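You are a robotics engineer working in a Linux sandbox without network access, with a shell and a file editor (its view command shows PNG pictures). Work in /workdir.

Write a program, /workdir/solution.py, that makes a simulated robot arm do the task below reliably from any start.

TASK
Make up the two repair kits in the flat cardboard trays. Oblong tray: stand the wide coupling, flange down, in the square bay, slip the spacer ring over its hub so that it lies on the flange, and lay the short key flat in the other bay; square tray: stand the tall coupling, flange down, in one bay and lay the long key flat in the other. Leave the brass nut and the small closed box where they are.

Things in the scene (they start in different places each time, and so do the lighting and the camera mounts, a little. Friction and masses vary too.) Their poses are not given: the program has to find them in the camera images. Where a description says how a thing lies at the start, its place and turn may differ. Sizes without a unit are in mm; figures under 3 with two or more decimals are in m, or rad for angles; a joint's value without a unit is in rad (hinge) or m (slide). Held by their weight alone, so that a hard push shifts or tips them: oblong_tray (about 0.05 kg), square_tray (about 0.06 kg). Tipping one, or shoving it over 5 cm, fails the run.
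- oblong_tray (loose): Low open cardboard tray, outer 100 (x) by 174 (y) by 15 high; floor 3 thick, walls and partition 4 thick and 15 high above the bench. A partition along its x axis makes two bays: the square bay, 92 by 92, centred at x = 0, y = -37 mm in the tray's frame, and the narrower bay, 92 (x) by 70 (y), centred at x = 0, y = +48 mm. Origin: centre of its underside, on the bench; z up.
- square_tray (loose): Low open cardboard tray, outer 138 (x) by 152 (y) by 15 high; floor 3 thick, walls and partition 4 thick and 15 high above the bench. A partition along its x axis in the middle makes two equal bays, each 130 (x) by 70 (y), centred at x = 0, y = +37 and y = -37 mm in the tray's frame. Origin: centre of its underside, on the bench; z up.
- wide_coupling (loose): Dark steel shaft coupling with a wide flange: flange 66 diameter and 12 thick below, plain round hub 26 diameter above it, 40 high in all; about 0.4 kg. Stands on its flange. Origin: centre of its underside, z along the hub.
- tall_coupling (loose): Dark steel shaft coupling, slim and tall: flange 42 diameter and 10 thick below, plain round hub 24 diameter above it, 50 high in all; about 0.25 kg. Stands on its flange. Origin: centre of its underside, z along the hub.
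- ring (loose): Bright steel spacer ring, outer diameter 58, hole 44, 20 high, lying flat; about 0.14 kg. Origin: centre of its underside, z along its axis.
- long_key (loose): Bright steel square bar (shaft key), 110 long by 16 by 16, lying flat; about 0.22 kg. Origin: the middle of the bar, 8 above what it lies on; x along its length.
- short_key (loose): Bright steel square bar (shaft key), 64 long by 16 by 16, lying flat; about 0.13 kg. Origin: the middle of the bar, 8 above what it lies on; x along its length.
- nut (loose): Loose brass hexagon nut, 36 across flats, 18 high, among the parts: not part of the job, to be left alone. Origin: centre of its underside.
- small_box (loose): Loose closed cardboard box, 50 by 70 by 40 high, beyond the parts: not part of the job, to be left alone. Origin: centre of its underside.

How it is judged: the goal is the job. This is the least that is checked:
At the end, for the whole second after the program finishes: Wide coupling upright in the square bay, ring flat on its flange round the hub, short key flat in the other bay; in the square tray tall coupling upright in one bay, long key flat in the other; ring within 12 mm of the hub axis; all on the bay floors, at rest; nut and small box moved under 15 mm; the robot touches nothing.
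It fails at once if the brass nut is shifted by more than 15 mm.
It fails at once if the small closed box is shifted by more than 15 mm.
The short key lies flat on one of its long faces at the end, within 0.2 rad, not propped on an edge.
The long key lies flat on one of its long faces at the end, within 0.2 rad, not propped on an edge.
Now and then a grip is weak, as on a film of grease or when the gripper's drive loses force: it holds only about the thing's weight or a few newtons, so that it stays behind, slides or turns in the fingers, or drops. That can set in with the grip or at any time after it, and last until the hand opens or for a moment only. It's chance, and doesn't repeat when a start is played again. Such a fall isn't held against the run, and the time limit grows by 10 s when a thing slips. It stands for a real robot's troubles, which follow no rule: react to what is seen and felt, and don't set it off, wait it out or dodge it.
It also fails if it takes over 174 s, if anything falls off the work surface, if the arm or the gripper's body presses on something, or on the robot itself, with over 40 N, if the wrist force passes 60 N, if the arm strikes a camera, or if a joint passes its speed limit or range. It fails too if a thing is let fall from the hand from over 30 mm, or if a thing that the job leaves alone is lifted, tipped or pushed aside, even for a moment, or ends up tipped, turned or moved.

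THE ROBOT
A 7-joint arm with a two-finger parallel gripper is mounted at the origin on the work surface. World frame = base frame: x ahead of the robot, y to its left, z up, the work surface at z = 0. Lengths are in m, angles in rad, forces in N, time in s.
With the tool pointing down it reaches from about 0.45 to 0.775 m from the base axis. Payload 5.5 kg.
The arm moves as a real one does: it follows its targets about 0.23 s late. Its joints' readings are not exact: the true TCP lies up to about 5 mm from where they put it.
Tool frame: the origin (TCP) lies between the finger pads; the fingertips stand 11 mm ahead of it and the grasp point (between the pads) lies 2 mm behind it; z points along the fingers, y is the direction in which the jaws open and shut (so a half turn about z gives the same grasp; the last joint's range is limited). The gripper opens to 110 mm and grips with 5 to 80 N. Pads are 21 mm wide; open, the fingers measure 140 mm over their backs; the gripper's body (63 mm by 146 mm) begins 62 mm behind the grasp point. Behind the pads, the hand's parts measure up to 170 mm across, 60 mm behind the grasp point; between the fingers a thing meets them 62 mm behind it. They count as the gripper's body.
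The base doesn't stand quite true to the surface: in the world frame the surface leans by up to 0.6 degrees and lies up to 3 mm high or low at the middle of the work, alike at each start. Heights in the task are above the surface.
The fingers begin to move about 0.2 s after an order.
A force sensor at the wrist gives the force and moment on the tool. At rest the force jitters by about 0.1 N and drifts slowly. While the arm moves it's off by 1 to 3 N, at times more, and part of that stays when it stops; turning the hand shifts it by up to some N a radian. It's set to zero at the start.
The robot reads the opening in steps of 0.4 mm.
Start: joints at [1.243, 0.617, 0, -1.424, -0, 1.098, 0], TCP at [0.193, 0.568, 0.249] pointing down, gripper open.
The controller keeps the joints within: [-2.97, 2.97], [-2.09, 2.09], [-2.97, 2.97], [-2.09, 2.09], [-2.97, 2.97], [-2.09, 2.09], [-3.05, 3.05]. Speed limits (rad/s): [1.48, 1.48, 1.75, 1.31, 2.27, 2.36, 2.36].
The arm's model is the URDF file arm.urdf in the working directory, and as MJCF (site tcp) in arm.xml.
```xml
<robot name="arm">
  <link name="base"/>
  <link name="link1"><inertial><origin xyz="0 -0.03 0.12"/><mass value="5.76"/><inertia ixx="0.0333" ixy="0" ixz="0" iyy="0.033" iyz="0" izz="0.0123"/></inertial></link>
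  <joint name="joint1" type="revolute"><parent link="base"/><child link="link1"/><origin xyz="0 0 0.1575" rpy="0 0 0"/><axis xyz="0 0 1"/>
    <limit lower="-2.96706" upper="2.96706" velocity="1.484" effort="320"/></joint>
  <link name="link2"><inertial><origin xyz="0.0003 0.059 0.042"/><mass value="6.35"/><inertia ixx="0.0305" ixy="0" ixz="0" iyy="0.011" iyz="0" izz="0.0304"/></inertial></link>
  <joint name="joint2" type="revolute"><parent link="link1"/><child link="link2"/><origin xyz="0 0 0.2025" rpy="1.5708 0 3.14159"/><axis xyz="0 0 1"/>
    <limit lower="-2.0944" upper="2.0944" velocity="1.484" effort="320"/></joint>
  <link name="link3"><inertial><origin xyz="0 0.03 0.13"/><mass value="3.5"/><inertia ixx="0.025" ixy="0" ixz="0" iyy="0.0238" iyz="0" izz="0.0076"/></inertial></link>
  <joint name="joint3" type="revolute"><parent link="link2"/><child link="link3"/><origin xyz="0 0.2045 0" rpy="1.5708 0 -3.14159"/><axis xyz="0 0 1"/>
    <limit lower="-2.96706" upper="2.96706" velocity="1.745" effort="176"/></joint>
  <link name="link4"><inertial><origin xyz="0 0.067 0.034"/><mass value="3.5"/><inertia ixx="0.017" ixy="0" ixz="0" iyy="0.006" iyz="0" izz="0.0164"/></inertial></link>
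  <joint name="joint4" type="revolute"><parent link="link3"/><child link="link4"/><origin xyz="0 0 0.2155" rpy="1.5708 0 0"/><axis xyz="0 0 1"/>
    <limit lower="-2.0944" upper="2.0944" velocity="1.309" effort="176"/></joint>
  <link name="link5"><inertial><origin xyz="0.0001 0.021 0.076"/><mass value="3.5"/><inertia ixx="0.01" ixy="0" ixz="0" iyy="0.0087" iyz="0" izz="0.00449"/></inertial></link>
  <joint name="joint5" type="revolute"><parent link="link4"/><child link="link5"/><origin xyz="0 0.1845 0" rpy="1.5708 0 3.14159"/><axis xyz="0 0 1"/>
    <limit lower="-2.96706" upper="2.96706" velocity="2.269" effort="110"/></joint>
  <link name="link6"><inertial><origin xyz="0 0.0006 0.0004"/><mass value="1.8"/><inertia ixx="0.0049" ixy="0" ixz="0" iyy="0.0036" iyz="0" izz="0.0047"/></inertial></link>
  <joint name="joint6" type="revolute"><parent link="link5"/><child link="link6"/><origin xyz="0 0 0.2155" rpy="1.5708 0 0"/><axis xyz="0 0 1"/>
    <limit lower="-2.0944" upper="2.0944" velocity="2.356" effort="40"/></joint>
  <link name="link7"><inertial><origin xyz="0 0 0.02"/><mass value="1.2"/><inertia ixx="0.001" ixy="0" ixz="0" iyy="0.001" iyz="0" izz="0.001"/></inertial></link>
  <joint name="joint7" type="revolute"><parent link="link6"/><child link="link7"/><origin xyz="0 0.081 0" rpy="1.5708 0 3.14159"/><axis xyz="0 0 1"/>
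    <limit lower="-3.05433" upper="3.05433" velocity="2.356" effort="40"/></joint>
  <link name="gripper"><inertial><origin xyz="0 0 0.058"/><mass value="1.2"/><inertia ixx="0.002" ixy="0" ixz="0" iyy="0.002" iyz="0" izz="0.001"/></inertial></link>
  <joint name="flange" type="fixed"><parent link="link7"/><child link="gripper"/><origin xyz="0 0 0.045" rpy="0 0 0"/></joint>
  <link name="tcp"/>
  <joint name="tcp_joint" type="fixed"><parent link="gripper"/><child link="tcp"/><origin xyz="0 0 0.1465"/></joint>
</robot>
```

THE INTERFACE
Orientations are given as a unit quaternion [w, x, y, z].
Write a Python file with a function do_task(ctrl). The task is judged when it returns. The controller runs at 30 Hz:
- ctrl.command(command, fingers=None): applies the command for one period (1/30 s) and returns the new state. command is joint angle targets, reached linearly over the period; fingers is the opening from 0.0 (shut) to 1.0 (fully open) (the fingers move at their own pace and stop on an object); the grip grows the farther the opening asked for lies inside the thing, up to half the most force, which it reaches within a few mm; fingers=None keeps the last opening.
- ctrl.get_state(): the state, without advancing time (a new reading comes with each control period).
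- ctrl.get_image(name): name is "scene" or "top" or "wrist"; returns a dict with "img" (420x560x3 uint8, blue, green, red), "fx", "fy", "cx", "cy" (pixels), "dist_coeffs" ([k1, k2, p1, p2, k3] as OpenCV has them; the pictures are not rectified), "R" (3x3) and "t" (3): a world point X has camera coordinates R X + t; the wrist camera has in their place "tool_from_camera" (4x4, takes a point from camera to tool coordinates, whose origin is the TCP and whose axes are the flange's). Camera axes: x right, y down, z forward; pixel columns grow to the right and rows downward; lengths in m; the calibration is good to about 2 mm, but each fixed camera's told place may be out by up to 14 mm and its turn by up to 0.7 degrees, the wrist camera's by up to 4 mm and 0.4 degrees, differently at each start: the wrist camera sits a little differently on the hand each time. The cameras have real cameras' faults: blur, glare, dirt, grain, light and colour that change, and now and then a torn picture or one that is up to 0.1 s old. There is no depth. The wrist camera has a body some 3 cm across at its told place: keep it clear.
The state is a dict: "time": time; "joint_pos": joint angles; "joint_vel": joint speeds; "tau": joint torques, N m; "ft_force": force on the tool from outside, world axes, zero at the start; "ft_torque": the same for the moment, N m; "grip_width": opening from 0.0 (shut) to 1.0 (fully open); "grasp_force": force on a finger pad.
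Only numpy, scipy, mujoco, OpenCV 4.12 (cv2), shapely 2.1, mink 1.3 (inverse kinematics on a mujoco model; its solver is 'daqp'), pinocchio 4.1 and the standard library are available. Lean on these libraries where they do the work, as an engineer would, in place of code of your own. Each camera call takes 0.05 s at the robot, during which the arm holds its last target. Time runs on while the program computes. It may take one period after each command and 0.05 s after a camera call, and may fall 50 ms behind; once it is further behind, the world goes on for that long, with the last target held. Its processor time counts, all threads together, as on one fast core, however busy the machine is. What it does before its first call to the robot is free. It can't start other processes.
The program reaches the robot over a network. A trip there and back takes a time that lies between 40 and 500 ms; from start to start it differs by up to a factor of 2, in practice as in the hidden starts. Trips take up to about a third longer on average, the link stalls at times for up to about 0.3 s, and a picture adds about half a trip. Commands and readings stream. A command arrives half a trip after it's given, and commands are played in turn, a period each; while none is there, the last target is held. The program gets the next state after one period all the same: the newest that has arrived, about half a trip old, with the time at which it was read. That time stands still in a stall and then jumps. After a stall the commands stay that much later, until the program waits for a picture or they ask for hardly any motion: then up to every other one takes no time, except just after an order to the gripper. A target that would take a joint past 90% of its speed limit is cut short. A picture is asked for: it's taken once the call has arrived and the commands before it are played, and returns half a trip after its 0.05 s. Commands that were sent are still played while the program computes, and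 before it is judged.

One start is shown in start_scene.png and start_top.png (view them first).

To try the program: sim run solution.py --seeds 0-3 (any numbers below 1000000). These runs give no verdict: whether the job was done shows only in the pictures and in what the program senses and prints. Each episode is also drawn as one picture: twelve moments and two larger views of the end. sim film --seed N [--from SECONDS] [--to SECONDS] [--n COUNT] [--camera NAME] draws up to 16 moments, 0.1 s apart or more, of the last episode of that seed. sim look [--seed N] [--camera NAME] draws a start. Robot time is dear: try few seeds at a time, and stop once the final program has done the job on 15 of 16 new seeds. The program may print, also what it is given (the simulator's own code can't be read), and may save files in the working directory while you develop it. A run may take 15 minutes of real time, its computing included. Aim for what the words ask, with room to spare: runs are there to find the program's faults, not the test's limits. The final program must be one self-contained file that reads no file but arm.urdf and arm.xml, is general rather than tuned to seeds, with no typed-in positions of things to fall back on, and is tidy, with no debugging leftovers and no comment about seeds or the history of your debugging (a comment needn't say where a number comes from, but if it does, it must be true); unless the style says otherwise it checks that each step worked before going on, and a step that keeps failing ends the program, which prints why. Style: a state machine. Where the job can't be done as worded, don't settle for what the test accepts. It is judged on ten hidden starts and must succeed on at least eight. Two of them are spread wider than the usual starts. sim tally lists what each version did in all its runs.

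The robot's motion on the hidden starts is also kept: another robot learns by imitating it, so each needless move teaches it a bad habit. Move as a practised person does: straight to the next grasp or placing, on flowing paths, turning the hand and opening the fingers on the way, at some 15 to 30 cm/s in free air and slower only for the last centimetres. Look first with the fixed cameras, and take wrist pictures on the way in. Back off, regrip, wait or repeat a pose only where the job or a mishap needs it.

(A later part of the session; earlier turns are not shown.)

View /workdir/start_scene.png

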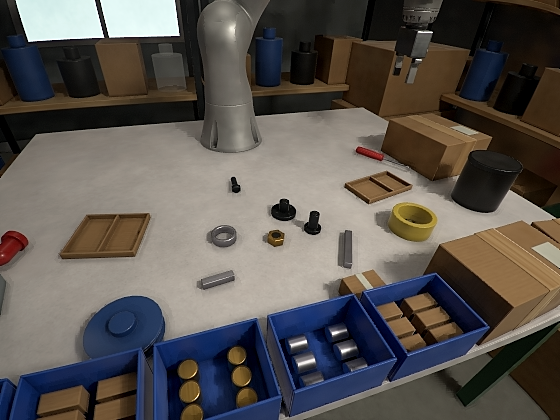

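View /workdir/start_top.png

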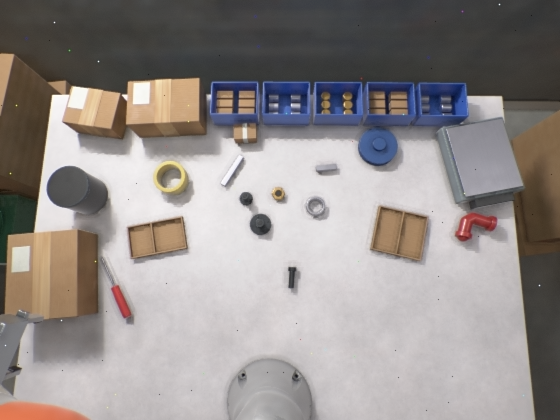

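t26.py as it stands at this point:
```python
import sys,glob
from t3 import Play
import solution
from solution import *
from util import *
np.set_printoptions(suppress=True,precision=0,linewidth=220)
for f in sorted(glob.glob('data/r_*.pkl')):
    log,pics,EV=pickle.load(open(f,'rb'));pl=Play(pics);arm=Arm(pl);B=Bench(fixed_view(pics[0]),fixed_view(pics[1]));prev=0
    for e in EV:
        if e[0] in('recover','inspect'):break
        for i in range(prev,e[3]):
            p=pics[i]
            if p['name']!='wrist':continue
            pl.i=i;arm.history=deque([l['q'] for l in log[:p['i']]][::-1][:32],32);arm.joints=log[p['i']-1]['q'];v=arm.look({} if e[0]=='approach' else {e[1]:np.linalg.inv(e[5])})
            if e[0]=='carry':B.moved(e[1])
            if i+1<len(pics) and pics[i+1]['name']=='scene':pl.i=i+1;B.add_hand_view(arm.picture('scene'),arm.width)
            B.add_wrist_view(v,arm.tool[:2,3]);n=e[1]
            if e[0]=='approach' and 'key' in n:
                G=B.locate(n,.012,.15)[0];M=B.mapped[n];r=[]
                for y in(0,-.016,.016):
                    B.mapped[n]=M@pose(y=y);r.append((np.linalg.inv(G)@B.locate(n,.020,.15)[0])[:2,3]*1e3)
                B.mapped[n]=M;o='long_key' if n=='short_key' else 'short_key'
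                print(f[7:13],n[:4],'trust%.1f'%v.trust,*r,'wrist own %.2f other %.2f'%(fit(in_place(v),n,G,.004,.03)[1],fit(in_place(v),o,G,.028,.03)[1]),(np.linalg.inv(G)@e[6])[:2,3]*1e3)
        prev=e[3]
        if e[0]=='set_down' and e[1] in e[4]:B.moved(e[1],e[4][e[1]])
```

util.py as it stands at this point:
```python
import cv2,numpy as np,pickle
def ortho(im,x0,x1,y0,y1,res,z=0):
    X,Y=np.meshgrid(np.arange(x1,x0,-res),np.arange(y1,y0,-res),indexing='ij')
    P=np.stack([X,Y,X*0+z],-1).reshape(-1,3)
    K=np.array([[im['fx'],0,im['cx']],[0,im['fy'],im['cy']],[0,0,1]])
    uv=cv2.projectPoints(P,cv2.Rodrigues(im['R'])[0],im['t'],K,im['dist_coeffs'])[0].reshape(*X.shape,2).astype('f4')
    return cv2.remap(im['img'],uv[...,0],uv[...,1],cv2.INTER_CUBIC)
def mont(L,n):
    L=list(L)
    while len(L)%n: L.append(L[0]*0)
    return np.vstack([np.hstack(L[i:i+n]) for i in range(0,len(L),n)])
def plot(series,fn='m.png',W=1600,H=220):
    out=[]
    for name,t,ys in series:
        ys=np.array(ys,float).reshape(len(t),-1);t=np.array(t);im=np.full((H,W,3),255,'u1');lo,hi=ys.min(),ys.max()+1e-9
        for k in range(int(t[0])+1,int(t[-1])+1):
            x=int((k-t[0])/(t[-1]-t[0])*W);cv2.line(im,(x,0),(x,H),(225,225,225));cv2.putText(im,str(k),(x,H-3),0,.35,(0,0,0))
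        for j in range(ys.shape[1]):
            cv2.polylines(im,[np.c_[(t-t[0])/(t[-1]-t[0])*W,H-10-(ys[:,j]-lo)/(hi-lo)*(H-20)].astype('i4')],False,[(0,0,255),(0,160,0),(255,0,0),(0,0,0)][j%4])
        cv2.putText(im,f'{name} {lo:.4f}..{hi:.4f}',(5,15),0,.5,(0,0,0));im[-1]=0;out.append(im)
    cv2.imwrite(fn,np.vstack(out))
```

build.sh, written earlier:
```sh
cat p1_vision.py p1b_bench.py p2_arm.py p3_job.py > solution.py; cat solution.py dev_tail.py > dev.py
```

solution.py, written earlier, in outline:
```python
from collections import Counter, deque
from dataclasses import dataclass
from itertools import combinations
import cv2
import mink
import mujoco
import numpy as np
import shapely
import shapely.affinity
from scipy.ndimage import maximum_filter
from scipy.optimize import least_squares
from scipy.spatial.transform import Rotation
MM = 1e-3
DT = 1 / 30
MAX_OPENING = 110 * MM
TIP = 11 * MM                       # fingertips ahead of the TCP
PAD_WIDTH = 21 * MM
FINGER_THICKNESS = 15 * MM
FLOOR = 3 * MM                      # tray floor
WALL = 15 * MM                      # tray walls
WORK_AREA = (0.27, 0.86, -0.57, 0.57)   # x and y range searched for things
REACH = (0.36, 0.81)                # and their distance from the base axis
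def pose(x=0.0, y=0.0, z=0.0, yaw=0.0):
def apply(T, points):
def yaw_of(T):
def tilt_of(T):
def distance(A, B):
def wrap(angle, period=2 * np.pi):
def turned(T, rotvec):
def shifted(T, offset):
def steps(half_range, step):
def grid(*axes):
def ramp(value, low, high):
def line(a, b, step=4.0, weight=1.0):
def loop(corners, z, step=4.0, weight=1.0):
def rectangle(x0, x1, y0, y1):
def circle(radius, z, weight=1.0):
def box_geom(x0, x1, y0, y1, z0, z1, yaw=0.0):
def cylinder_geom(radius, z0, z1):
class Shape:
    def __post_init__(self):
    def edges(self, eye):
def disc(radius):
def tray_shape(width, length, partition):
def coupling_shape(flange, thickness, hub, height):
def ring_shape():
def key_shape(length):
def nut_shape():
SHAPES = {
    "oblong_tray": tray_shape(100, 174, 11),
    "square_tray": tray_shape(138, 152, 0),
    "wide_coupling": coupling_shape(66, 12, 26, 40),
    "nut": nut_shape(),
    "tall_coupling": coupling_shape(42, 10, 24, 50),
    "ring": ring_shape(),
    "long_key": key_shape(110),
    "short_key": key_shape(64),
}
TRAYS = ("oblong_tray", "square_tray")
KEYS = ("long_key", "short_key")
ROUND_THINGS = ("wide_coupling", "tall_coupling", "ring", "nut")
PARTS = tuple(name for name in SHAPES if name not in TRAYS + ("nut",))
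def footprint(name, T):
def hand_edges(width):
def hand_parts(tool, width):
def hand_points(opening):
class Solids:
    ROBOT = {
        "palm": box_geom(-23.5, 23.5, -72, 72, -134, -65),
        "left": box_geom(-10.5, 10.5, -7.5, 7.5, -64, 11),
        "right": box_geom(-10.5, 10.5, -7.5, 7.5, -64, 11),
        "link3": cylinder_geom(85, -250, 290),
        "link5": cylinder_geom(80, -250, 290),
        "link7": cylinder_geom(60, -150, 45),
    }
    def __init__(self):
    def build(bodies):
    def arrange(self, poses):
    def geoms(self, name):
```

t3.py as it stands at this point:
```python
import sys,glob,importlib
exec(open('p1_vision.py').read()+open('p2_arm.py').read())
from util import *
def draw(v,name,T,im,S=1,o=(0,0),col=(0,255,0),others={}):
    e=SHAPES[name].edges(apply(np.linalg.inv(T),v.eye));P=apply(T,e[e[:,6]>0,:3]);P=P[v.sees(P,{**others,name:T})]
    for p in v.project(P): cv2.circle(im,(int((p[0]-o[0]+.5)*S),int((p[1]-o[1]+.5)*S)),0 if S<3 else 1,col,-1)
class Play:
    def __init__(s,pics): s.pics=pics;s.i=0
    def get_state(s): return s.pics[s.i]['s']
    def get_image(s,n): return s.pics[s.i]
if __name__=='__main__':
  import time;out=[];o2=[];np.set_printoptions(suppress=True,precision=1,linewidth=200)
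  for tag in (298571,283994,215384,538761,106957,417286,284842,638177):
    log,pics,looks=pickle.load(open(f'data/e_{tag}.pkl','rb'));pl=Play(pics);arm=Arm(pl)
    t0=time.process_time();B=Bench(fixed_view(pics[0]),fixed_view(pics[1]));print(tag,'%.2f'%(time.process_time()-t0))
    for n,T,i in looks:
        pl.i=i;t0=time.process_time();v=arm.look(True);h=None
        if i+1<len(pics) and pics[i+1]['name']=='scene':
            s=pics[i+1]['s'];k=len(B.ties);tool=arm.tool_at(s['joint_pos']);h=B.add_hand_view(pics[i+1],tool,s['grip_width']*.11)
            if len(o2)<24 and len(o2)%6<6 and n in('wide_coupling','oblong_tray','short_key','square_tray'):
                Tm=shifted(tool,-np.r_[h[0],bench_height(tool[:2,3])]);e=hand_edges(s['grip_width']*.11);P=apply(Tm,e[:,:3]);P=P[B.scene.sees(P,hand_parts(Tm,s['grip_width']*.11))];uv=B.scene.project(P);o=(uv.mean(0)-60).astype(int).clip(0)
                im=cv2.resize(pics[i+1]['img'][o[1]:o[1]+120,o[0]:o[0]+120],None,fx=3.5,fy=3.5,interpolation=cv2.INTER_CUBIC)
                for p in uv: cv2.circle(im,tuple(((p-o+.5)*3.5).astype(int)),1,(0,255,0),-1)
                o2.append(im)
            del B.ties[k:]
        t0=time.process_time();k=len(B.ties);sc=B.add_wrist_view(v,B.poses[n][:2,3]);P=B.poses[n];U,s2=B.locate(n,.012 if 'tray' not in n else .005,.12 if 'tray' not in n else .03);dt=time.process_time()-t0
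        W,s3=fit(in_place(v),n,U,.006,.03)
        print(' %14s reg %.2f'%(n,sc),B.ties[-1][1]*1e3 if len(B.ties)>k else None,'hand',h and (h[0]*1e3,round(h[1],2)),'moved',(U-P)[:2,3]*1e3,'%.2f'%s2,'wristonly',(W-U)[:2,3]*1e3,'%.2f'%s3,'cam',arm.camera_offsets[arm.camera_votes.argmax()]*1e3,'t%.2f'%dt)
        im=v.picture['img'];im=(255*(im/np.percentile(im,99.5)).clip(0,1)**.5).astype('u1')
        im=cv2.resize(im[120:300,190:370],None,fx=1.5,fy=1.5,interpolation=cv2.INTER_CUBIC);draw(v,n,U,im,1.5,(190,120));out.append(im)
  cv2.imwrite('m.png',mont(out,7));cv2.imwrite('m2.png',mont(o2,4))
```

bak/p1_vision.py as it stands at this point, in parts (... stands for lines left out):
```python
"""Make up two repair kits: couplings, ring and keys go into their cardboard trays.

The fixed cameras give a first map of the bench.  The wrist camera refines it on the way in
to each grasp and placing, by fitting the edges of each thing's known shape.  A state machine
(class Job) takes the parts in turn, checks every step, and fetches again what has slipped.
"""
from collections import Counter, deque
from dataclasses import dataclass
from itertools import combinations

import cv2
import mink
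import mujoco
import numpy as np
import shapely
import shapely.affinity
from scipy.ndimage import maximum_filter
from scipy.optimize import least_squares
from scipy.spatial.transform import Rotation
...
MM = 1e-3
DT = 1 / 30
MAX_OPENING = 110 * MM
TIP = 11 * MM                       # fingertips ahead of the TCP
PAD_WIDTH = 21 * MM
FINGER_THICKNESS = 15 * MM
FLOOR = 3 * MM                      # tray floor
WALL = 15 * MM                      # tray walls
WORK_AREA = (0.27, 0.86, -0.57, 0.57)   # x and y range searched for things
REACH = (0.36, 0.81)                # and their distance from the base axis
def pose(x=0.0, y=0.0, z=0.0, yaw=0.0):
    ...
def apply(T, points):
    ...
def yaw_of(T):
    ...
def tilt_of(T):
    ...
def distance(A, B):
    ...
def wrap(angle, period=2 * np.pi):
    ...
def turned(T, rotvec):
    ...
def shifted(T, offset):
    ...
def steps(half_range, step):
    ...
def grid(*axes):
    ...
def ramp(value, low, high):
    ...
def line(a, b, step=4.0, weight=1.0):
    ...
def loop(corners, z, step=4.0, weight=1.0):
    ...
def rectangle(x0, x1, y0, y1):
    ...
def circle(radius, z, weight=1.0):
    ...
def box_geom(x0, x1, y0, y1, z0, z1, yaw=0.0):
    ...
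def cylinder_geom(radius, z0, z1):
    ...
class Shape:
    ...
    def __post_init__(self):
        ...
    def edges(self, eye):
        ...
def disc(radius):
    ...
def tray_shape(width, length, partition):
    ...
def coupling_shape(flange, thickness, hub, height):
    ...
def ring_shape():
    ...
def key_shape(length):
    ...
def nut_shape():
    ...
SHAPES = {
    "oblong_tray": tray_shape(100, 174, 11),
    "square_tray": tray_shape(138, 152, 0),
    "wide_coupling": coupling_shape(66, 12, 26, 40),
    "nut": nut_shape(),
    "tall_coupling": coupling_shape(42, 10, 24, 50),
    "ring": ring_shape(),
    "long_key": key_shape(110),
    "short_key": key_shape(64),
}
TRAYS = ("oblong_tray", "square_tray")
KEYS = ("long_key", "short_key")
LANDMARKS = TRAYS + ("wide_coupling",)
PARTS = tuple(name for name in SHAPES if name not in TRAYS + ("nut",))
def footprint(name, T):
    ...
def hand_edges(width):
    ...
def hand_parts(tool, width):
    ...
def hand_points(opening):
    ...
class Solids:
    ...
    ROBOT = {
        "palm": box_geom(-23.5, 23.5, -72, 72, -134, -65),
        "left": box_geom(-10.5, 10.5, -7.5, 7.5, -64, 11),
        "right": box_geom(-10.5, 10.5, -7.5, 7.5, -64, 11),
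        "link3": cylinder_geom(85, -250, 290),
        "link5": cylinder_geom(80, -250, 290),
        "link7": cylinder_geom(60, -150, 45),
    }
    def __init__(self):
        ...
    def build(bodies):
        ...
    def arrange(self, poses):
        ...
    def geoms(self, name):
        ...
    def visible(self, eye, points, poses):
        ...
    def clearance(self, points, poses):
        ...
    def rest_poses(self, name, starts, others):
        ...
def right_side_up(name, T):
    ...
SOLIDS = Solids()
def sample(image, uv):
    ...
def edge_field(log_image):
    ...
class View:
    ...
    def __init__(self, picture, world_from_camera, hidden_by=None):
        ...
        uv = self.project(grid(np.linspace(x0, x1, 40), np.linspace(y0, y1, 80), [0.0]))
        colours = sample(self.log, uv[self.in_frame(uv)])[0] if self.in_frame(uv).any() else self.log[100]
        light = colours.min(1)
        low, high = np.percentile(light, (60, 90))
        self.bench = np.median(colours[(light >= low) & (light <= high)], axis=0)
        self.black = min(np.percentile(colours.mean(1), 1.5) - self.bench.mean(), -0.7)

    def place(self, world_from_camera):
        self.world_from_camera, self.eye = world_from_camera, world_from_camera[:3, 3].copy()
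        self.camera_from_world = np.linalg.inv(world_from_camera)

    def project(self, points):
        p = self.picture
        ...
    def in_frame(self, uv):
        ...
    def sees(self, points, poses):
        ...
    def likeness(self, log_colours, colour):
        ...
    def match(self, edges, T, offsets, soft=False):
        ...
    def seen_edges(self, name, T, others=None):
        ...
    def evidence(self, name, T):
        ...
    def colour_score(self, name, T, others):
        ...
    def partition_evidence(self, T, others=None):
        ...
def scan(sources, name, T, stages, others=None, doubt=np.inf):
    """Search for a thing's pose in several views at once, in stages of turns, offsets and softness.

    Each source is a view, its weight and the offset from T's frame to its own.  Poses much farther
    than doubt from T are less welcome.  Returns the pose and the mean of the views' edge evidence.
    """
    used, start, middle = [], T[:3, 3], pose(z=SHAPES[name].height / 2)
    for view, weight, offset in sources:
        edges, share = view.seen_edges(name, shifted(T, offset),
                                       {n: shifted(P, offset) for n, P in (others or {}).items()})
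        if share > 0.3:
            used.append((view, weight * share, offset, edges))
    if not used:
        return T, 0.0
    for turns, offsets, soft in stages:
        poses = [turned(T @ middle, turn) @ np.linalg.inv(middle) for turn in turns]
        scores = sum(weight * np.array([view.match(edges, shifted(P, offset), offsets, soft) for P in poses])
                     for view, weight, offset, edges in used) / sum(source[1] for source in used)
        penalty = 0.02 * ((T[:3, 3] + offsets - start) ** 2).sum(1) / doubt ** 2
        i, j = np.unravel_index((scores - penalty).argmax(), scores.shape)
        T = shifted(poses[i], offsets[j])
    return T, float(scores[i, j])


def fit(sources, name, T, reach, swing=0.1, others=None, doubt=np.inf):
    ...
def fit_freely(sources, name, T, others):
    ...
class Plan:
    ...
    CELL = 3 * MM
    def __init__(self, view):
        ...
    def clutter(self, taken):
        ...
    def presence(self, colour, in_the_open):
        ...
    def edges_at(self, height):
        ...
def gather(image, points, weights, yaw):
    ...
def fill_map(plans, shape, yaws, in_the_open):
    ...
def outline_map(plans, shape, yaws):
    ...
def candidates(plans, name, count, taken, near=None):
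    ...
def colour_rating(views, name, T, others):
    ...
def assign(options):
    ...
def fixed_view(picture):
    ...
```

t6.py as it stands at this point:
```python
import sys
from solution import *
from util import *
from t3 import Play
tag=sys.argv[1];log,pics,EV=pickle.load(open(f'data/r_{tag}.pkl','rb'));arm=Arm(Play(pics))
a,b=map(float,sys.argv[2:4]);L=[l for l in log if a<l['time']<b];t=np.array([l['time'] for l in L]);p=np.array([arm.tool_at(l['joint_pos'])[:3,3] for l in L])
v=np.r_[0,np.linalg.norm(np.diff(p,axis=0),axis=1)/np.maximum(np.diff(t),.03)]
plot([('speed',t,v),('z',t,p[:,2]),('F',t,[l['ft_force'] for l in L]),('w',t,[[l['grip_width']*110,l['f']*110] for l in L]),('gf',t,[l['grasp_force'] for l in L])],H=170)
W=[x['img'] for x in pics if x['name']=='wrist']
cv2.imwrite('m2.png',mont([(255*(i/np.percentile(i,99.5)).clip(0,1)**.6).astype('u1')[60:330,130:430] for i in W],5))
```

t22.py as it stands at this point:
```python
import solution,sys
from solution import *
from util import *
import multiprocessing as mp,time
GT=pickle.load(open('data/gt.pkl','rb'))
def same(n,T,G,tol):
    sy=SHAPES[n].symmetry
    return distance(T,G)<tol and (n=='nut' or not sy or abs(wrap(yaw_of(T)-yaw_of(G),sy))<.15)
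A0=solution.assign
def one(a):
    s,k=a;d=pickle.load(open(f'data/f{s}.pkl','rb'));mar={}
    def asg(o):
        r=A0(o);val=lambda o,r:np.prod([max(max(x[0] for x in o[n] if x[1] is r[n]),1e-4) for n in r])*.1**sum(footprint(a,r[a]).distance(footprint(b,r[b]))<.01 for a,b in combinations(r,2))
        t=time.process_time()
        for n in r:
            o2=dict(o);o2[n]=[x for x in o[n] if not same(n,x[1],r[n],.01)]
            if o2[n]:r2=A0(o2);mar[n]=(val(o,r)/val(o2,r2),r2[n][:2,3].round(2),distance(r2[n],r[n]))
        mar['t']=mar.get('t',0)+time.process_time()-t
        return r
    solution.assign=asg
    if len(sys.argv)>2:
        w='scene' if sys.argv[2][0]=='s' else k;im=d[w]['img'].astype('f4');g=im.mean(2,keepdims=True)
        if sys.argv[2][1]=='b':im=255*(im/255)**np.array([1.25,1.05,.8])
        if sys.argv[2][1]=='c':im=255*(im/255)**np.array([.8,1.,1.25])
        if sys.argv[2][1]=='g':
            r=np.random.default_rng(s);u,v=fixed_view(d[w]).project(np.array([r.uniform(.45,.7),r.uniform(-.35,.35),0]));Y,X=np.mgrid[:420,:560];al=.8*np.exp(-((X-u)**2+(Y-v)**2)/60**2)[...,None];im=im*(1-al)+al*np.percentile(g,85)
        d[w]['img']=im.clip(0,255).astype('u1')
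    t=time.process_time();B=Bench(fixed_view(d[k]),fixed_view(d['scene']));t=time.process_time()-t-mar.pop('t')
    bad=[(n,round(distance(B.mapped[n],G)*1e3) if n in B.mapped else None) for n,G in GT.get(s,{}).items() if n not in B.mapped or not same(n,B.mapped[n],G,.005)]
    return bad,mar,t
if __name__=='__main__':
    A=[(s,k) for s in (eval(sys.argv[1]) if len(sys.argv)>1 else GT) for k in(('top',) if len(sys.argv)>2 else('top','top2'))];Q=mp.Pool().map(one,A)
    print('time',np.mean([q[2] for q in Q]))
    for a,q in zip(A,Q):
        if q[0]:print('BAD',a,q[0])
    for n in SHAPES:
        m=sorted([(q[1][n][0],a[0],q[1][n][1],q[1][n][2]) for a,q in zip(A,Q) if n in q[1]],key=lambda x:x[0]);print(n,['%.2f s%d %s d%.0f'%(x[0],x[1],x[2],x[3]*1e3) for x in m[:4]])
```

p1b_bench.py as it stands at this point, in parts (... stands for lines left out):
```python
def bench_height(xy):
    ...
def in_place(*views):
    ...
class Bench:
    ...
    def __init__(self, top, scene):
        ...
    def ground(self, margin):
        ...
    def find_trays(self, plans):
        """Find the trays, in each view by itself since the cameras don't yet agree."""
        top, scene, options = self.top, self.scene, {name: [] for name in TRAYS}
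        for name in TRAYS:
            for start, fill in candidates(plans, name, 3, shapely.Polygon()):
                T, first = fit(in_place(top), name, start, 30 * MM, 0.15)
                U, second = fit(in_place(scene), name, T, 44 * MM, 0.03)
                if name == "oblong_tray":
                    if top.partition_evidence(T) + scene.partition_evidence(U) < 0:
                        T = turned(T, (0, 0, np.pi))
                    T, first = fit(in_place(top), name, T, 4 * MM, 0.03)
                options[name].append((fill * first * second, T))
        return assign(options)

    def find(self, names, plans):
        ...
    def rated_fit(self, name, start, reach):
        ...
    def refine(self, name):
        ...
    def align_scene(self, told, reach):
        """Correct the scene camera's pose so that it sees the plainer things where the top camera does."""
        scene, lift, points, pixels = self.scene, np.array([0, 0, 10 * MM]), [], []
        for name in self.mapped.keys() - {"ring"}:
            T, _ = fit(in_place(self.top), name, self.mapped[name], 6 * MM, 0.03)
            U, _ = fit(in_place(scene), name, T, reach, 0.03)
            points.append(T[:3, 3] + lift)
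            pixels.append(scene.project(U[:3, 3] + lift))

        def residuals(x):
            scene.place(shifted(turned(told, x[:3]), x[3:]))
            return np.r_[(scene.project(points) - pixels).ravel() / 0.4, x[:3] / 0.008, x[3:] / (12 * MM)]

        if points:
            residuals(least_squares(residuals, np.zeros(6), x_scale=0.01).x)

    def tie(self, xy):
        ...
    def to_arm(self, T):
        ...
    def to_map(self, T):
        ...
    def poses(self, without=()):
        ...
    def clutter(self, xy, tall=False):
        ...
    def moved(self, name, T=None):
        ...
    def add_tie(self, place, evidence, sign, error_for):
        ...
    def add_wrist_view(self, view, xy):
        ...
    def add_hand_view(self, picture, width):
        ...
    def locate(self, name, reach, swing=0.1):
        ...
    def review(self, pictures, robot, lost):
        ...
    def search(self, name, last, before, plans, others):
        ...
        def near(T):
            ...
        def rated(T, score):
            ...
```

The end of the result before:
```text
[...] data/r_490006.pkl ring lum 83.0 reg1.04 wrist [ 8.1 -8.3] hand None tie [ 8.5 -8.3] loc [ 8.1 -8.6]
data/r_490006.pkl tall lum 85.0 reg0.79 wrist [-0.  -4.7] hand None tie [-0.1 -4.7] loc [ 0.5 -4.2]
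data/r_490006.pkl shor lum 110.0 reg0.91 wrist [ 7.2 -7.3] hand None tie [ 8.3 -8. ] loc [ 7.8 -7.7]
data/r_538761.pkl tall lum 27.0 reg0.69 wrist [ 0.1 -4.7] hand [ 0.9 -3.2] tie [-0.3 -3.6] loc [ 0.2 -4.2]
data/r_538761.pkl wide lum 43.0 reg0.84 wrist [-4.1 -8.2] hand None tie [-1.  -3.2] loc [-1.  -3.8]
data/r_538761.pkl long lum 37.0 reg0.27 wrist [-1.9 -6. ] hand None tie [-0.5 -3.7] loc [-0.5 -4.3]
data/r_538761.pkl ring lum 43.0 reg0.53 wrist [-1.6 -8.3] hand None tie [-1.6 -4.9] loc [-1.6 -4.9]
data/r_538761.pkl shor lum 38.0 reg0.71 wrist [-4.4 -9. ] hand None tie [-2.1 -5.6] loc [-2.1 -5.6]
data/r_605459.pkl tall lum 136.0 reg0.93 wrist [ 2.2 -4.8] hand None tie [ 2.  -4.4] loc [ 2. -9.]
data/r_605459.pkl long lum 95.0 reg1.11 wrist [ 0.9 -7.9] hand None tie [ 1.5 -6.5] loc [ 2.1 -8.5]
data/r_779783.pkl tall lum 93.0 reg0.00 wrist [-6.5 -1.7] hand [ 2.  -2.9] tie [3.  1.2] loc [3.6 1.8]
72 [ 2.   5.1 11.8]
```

```bash
cd /workdir && python - <<'E'
def sub(f,a,b):
    s=open(f).read();assert s.count(a)==1,(f,a,s.count(a));open(f,'w').write(s.replace(a,b))
sub('p1_vision.py','''        scores = sum(weight * np.array([view.match(edges, shifted(P, offset), offsets, soft) for P in poses])
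                     for view, weight, offset, edges in used) / sum(source[1] for source in used)
        penalty = 0.02 * ((T[:3, 3] + offsets - start) ** 2).sum(1) / doubt ** 2
        i, j = np.unravel_index((scores - penalty).argmax(), scores.shape)
''','''        each = np.array([[view.match(edges, shifted(P, offset), offsets, soft) for P in poses]
                         for view, _, offset, edges in used])
        scores = np.average(each, 0, weights)
        agreed = np.exp(np.average(np.log(np.maximum(each, 0) + 0.1), 0, weights))     # one view's shadow can't win
        penalty = 0.02 * ((T[:3, 3] + offsets - start) ** 2).sum(1) / doubt ** 2
        i, j = np.unravel_index((agreed - penalty).argmax(), scores.shape)
''')
sub('p1_vision.py','''        return T, 0.0
    for turns''','''        return T, 0.0
    weights = [source[1] for source in used]
    for turns''')
E
sh build.sh; python t22.py "[*GT,109]"; python t15.py; python t26.py | cut -c1-60
cat > t27.py <<'E'
from t3 import draw
from solution import *
from util import *
out=[]
def show(B,n):
    T=B.mapped[n]
    for v in (B.top,B.scene):
        h=50 if 'tray' in n else 26;o=(v.project(T[:3,3])-h).astype(int).clip(0,[560-2*h,420-2*h]);im=cv2.resize(v.picture['img'][o[1]:o[1]+2*h,o[0]:o[0]+2*h],(450,450),interpolation=cv2.INTER_CUBIC);draw(v,n,T,im,225/h,o);out.append(im)
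for tag,n in((490006,'oblong_tray'),(605459,'square_tray')):
    pics=pickle.load(open(f'data/r_{tag}.pkl','rb'))[1];show(Bench(fixed_view(pics[0]),fixed_view(pics[1])),n)
for s,k,n in((14,'top2','oblong_tray'),(50,'top','ring'),(29,'top','ring'),(38,'top','ring')):
    d=pickle.load(open(f'data/f{s}.pkl','rb'));show(Bench(fixed_view(d[k]),fixed_view(d['scene'])),n)
cv2.imwrite('m.png',mont(out,4))
E
python t27.py
```

View /workdir/m.png

```text
time 3.985039562769232
BAD (14, 'top2') [('oblong_tray', 8)]
BAD (16, 'top') [('short_key', 9)]
BAD (20, 'top2') [('ring', 8)]
BAD (25, 'top2') [('long_key', 6)]
BAD (29, 'top') [('ring', 8)]
BAD (29, 'top2') [('ring', 8)]
BAD (32, 'top2') [('short_key', 6)]
BAD (38, 'top') [('ring', 8)]
BAD (38, 'top2') [('ring', 8)]
BAD (39, 'top2') [('oblong_tray', 6)]
BAD (103, 'top2') [('long_key', 5)]
BAD (50, 'top') [('ring', 10), ('long_key', 5)]
BAD (50, 'top2') [('ring', 10), ('long_key', 5)]
oblong_tray ['5.88 s55 [0.48 0.48] d753', '5.96 s55 [0.48 0.48] d753', '7.18 s51 [0.63 0.38] d715', '7.19 s51 [0.63 0.38] d715']
square_tray ['1.73 s103 [0.52 0.32] d18', '1.76 s103 [0.52 0.32] d17', '1.90 s22 [0.48 0.28] d9', '1.93 s22 [0.48 0.28] d9']
wide_coupling ['20.82 s54 [ 0.37 -0.07] d318', '21.54 s54 [ 0.37 -0.07] d318', '23.67 s29 [ 0.49 -0.02] d196', '24.13 s29 [ 0.49 -0.02] d196']
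nut ['10.54 s59 [ 0.64 -0.12] d152', '11.34 s59 [ 0.64 -0.12] d153', '117.13 s52 [ 0.61 -0.2 ] d292']
tall_coupling ['4.00 s2 [ 0.6  -0.39] d422', '4.35 s2 [ 0.6  -0.39] d422', '4.79 s54 [ 0.37 -0.06] d129', '4.80 s54 [ 0.37 -0.06] d129']
ring ['9.01 s21 [ 0.45 -0.02] d107', '9.04 s21 [ 0.45 -0.02] d107', '10.54 s59 [0.58 0.01] d143', '10.86 s42 [ 0.64 -0.13] d204']
long_key ['1.97 s59 [0.55 0.16] d252', '2.11 s16 [ 0.46 -0.14] d418', '2.14 s3 [0.49 0.01] d203', '2.28 s59 [0.57 0.17] d249']
short_key ['1.97 s59 [ 0.69 -0.07] d273', '1.99 s59 [0.75 0.02] d236', '2.08 s42 [ 0.75 -0.01] d160', '2.10 s42 [ 0.75 -0.01] d160']
72 [ 2.   5.3 12. ]
106957 long trust0.4 [ 0. -0.] [ 1. -0.] [0. 0.] wrist own 0
106957 shor trust0.4 [0. 0.] [-0. -0.] [-0.  3.] wrist own 0
215384 long trust0.3 [0. 0.] [-0. -0.] [-0.  0.] wrist own 0
215384 shor trust0.4 [0. 0.] [-2. -3.] [0. 0.] wrist own 0.3
224094 long trust0.5 [ 0. -0.] [ 1. -2.] [0. 0.] wrist own 0
283994 long trust0.3 [0. 0.] [-1. -0.] [-0.  0.] wrist own 0
283994 shor trust0.3 [0. 0.] [1. 0.] [-0.  2.] wrist own 0.3
284842 shor trust0.8 [0. 0.] [ 0. -0.] [-0. -0.] wrist own 0
298571 shor trust1.0 [ 0. -0.] [ 1. -0.] [ 0. -0.] wrist own
298571 long trust1.0 [-0.  0.] [ 0. -1.] [0. 1.] wrist own 0
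417286 long trust1.0 [0. 0.] [ 0. -0.] [-0.  0.] wrist own 0
417286 shor trust1.0 [0. 0.] [-0. -0.] [-0. -0.] wrist own 0
489672 long trust1.0 [-1. -0.] [  1. -16.] [ 0. -0.] wrist o
605459 long trust1.0 [-0.  0.] [-0. -1.] [-0.  0.] wrist own
605459 shor trust1.0 [0. 0.] [ 0. -0.] [-0.  0.] wrist own 0
638177 long trust1.0 [0. 0.] [-0. -0.] [-0. -0.] wrist own 0
638177 shor trust1.0 [0. 0.] [0. 0.] [0. 0.] wrist own 0.51 
91432. long trust1.0 [-0.  0.] [ 0. -0.] [-0. -0.] wrist own
91432. shor trust1.0 [0. 0.] [0. 0.] [-0.  0.] wrist own 0.4
```

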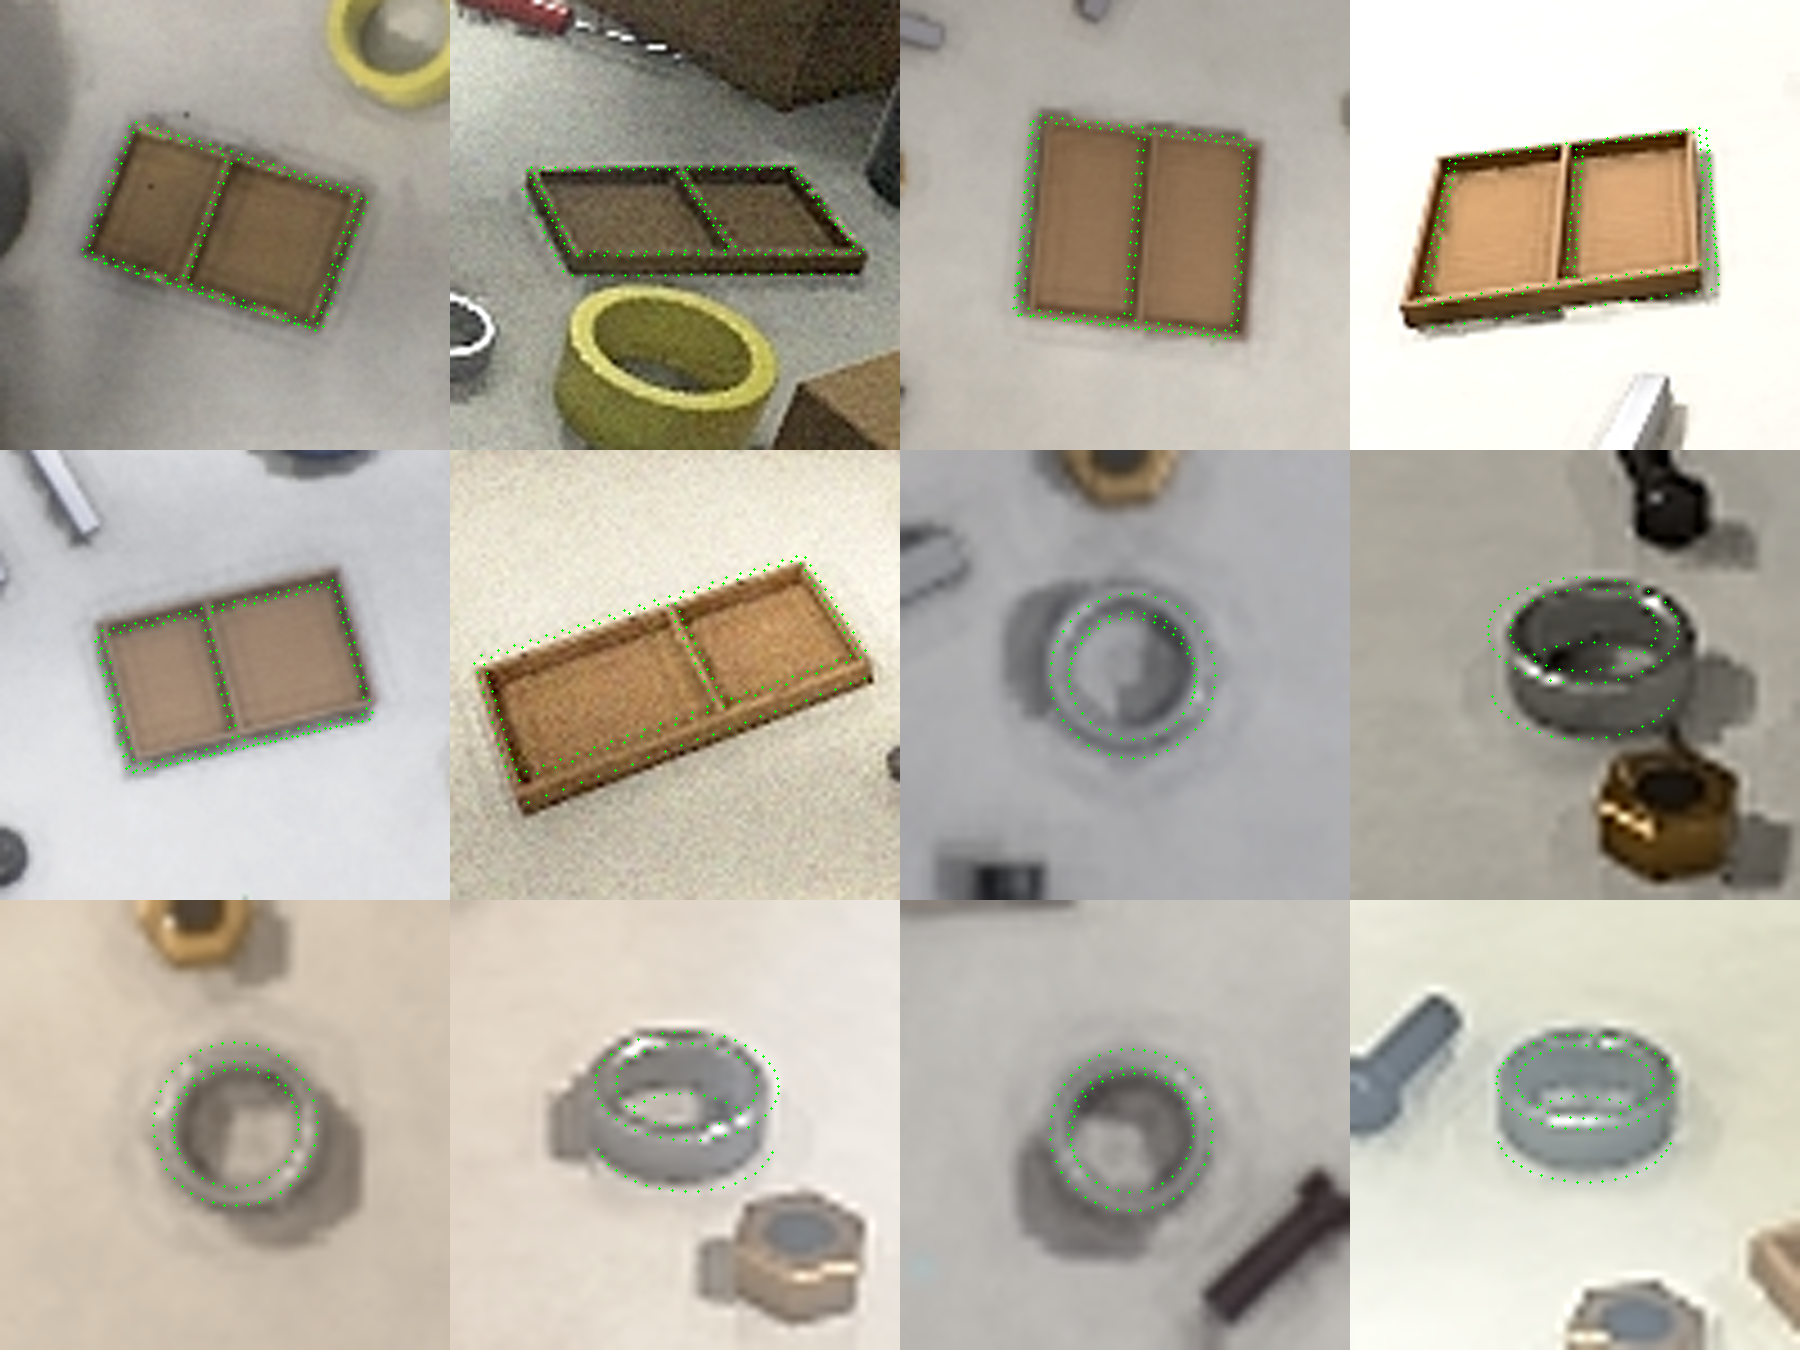

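```bash
cd /workdir && cat > t28.py <<'E'
from solution import *
from util import *
import multiprocessing as mp
def one(a):
    d=pickle.load(open(f'data/f{a[0]}.pkl','rb'));B=Bench(fixed_view(d[a[1]]),fixed_view(d['scene']))
    return [distance(fit(in_place(B.scene),n,B.mapped[n],.012,.03)[0],B.mapped[n])*1e3 for n in TRAYS],B.mapped
A=[(s,k) for s in [*range(60),100,101,102,103,109] for k in('top','top2')];Q=mp.Pool().map(one,A)
r=np.array([q[0] for q in Q]);print('scene residual',np.percentile(r,[50,90,98,100]).round(1),sorted({a[0] for a,x in zip(A,r) if x.max()>4.5}))
r=np.array([[distance(p[1][n],q[1][n])*1e3 for n in SHAPES] for p,q in zip(Q[::2],Q[1::2])]);print('repeat max',r.max(0).round(1))
E
python t28.py; python - <<'E'
def sub(f,a,b):
    s=open(f).read();assert s.count(a)==1,(f,a,s.count(a));open(f,'w').write(s.replace(a,b))
sub('p1_vision.py','''    def place(self, world_from_camera):''','''    def without_shadows(self):
        """The same view with only the edges between colours."""
        view = copy(self)
        view.edge = edge_field(self.log - self.log.mean(2, keepdims=True))
        view.soft_edge = cv2.GaussianBlur(view.edge, (0, 0), 1.3)
        return view

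    def place(self, world_from_camera):''')
sub('p1_vision.py','from dataclasses','from copy import copy\nfrom dataclasses')
sub('p1b_bench.py','''        for name in TRAYS:
            for start, fill in candidates(plans, name, 3, shapely.Polygon()):
                T, first = fit(in_place(top), name, start, 30 * MM, 0.15)
                U, second = fit(in_place(scene), name, T, 44 * MM, 0.03)
                if name == "oblong_tray":
                    if top.partition_evidence(T) + scene.partition_evidence(U) < 0:
                        T = turned(T, (0, 0, np.pi))
                    T, first = fit(in_place(top), name, T, 4 * MM, 0.03)
                options[name].append((fill * first * second, T))
        return assign(options)
''','''        for name in TRAYS:
            for start, fill in candidates(plans, name, 3, shapely.Polygon()):
                T, first = fit(in_place(top), name, start, 30 * MM, 0.15)
                U, second = fit(in_place(scene), name, T, 44 * MM, 0.03)
                if name == "oblong_tray" and top.partition_evidence(T) + scene.partition_evidence(U) < 0:
                    T = turned(T, (0, 0, np.pi))
                options[name].append((fill * first * second, T))
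        sources = in_place(top, top.without_shadows())
        return {name: fit(sources, name, T, 10 * MM, 0.04)[0] for name, T in assign(options).items()}
''')
sub('p1b_bench.py','''            T, _ = fit(in_place(self.top), name, self.mapped[name], 6 * MM, 0.03)
''','''            T = self.mapped[name] if name in TRAYS else fit(in_place(self.top), name, self.mapped[name], 6 * MM)[0]
''')
E
sh build.sh; python t28.py; python t15.py; python t27.py
```

View /workdir/m.png

```text
scene residual [1.  2.1 3.4 8. ] [8, 14, 39]
repeat max [8.  1.7 0.7 0.8 0.8 7.4 5.9 9.3]
scene residual [0.8 1.7 3.2 4.4] []
repeat max [1.  0.8 0.8 0.6 0.8 1.3 6.5 5.7]
72 [ 2.   4.6 11.9]
```

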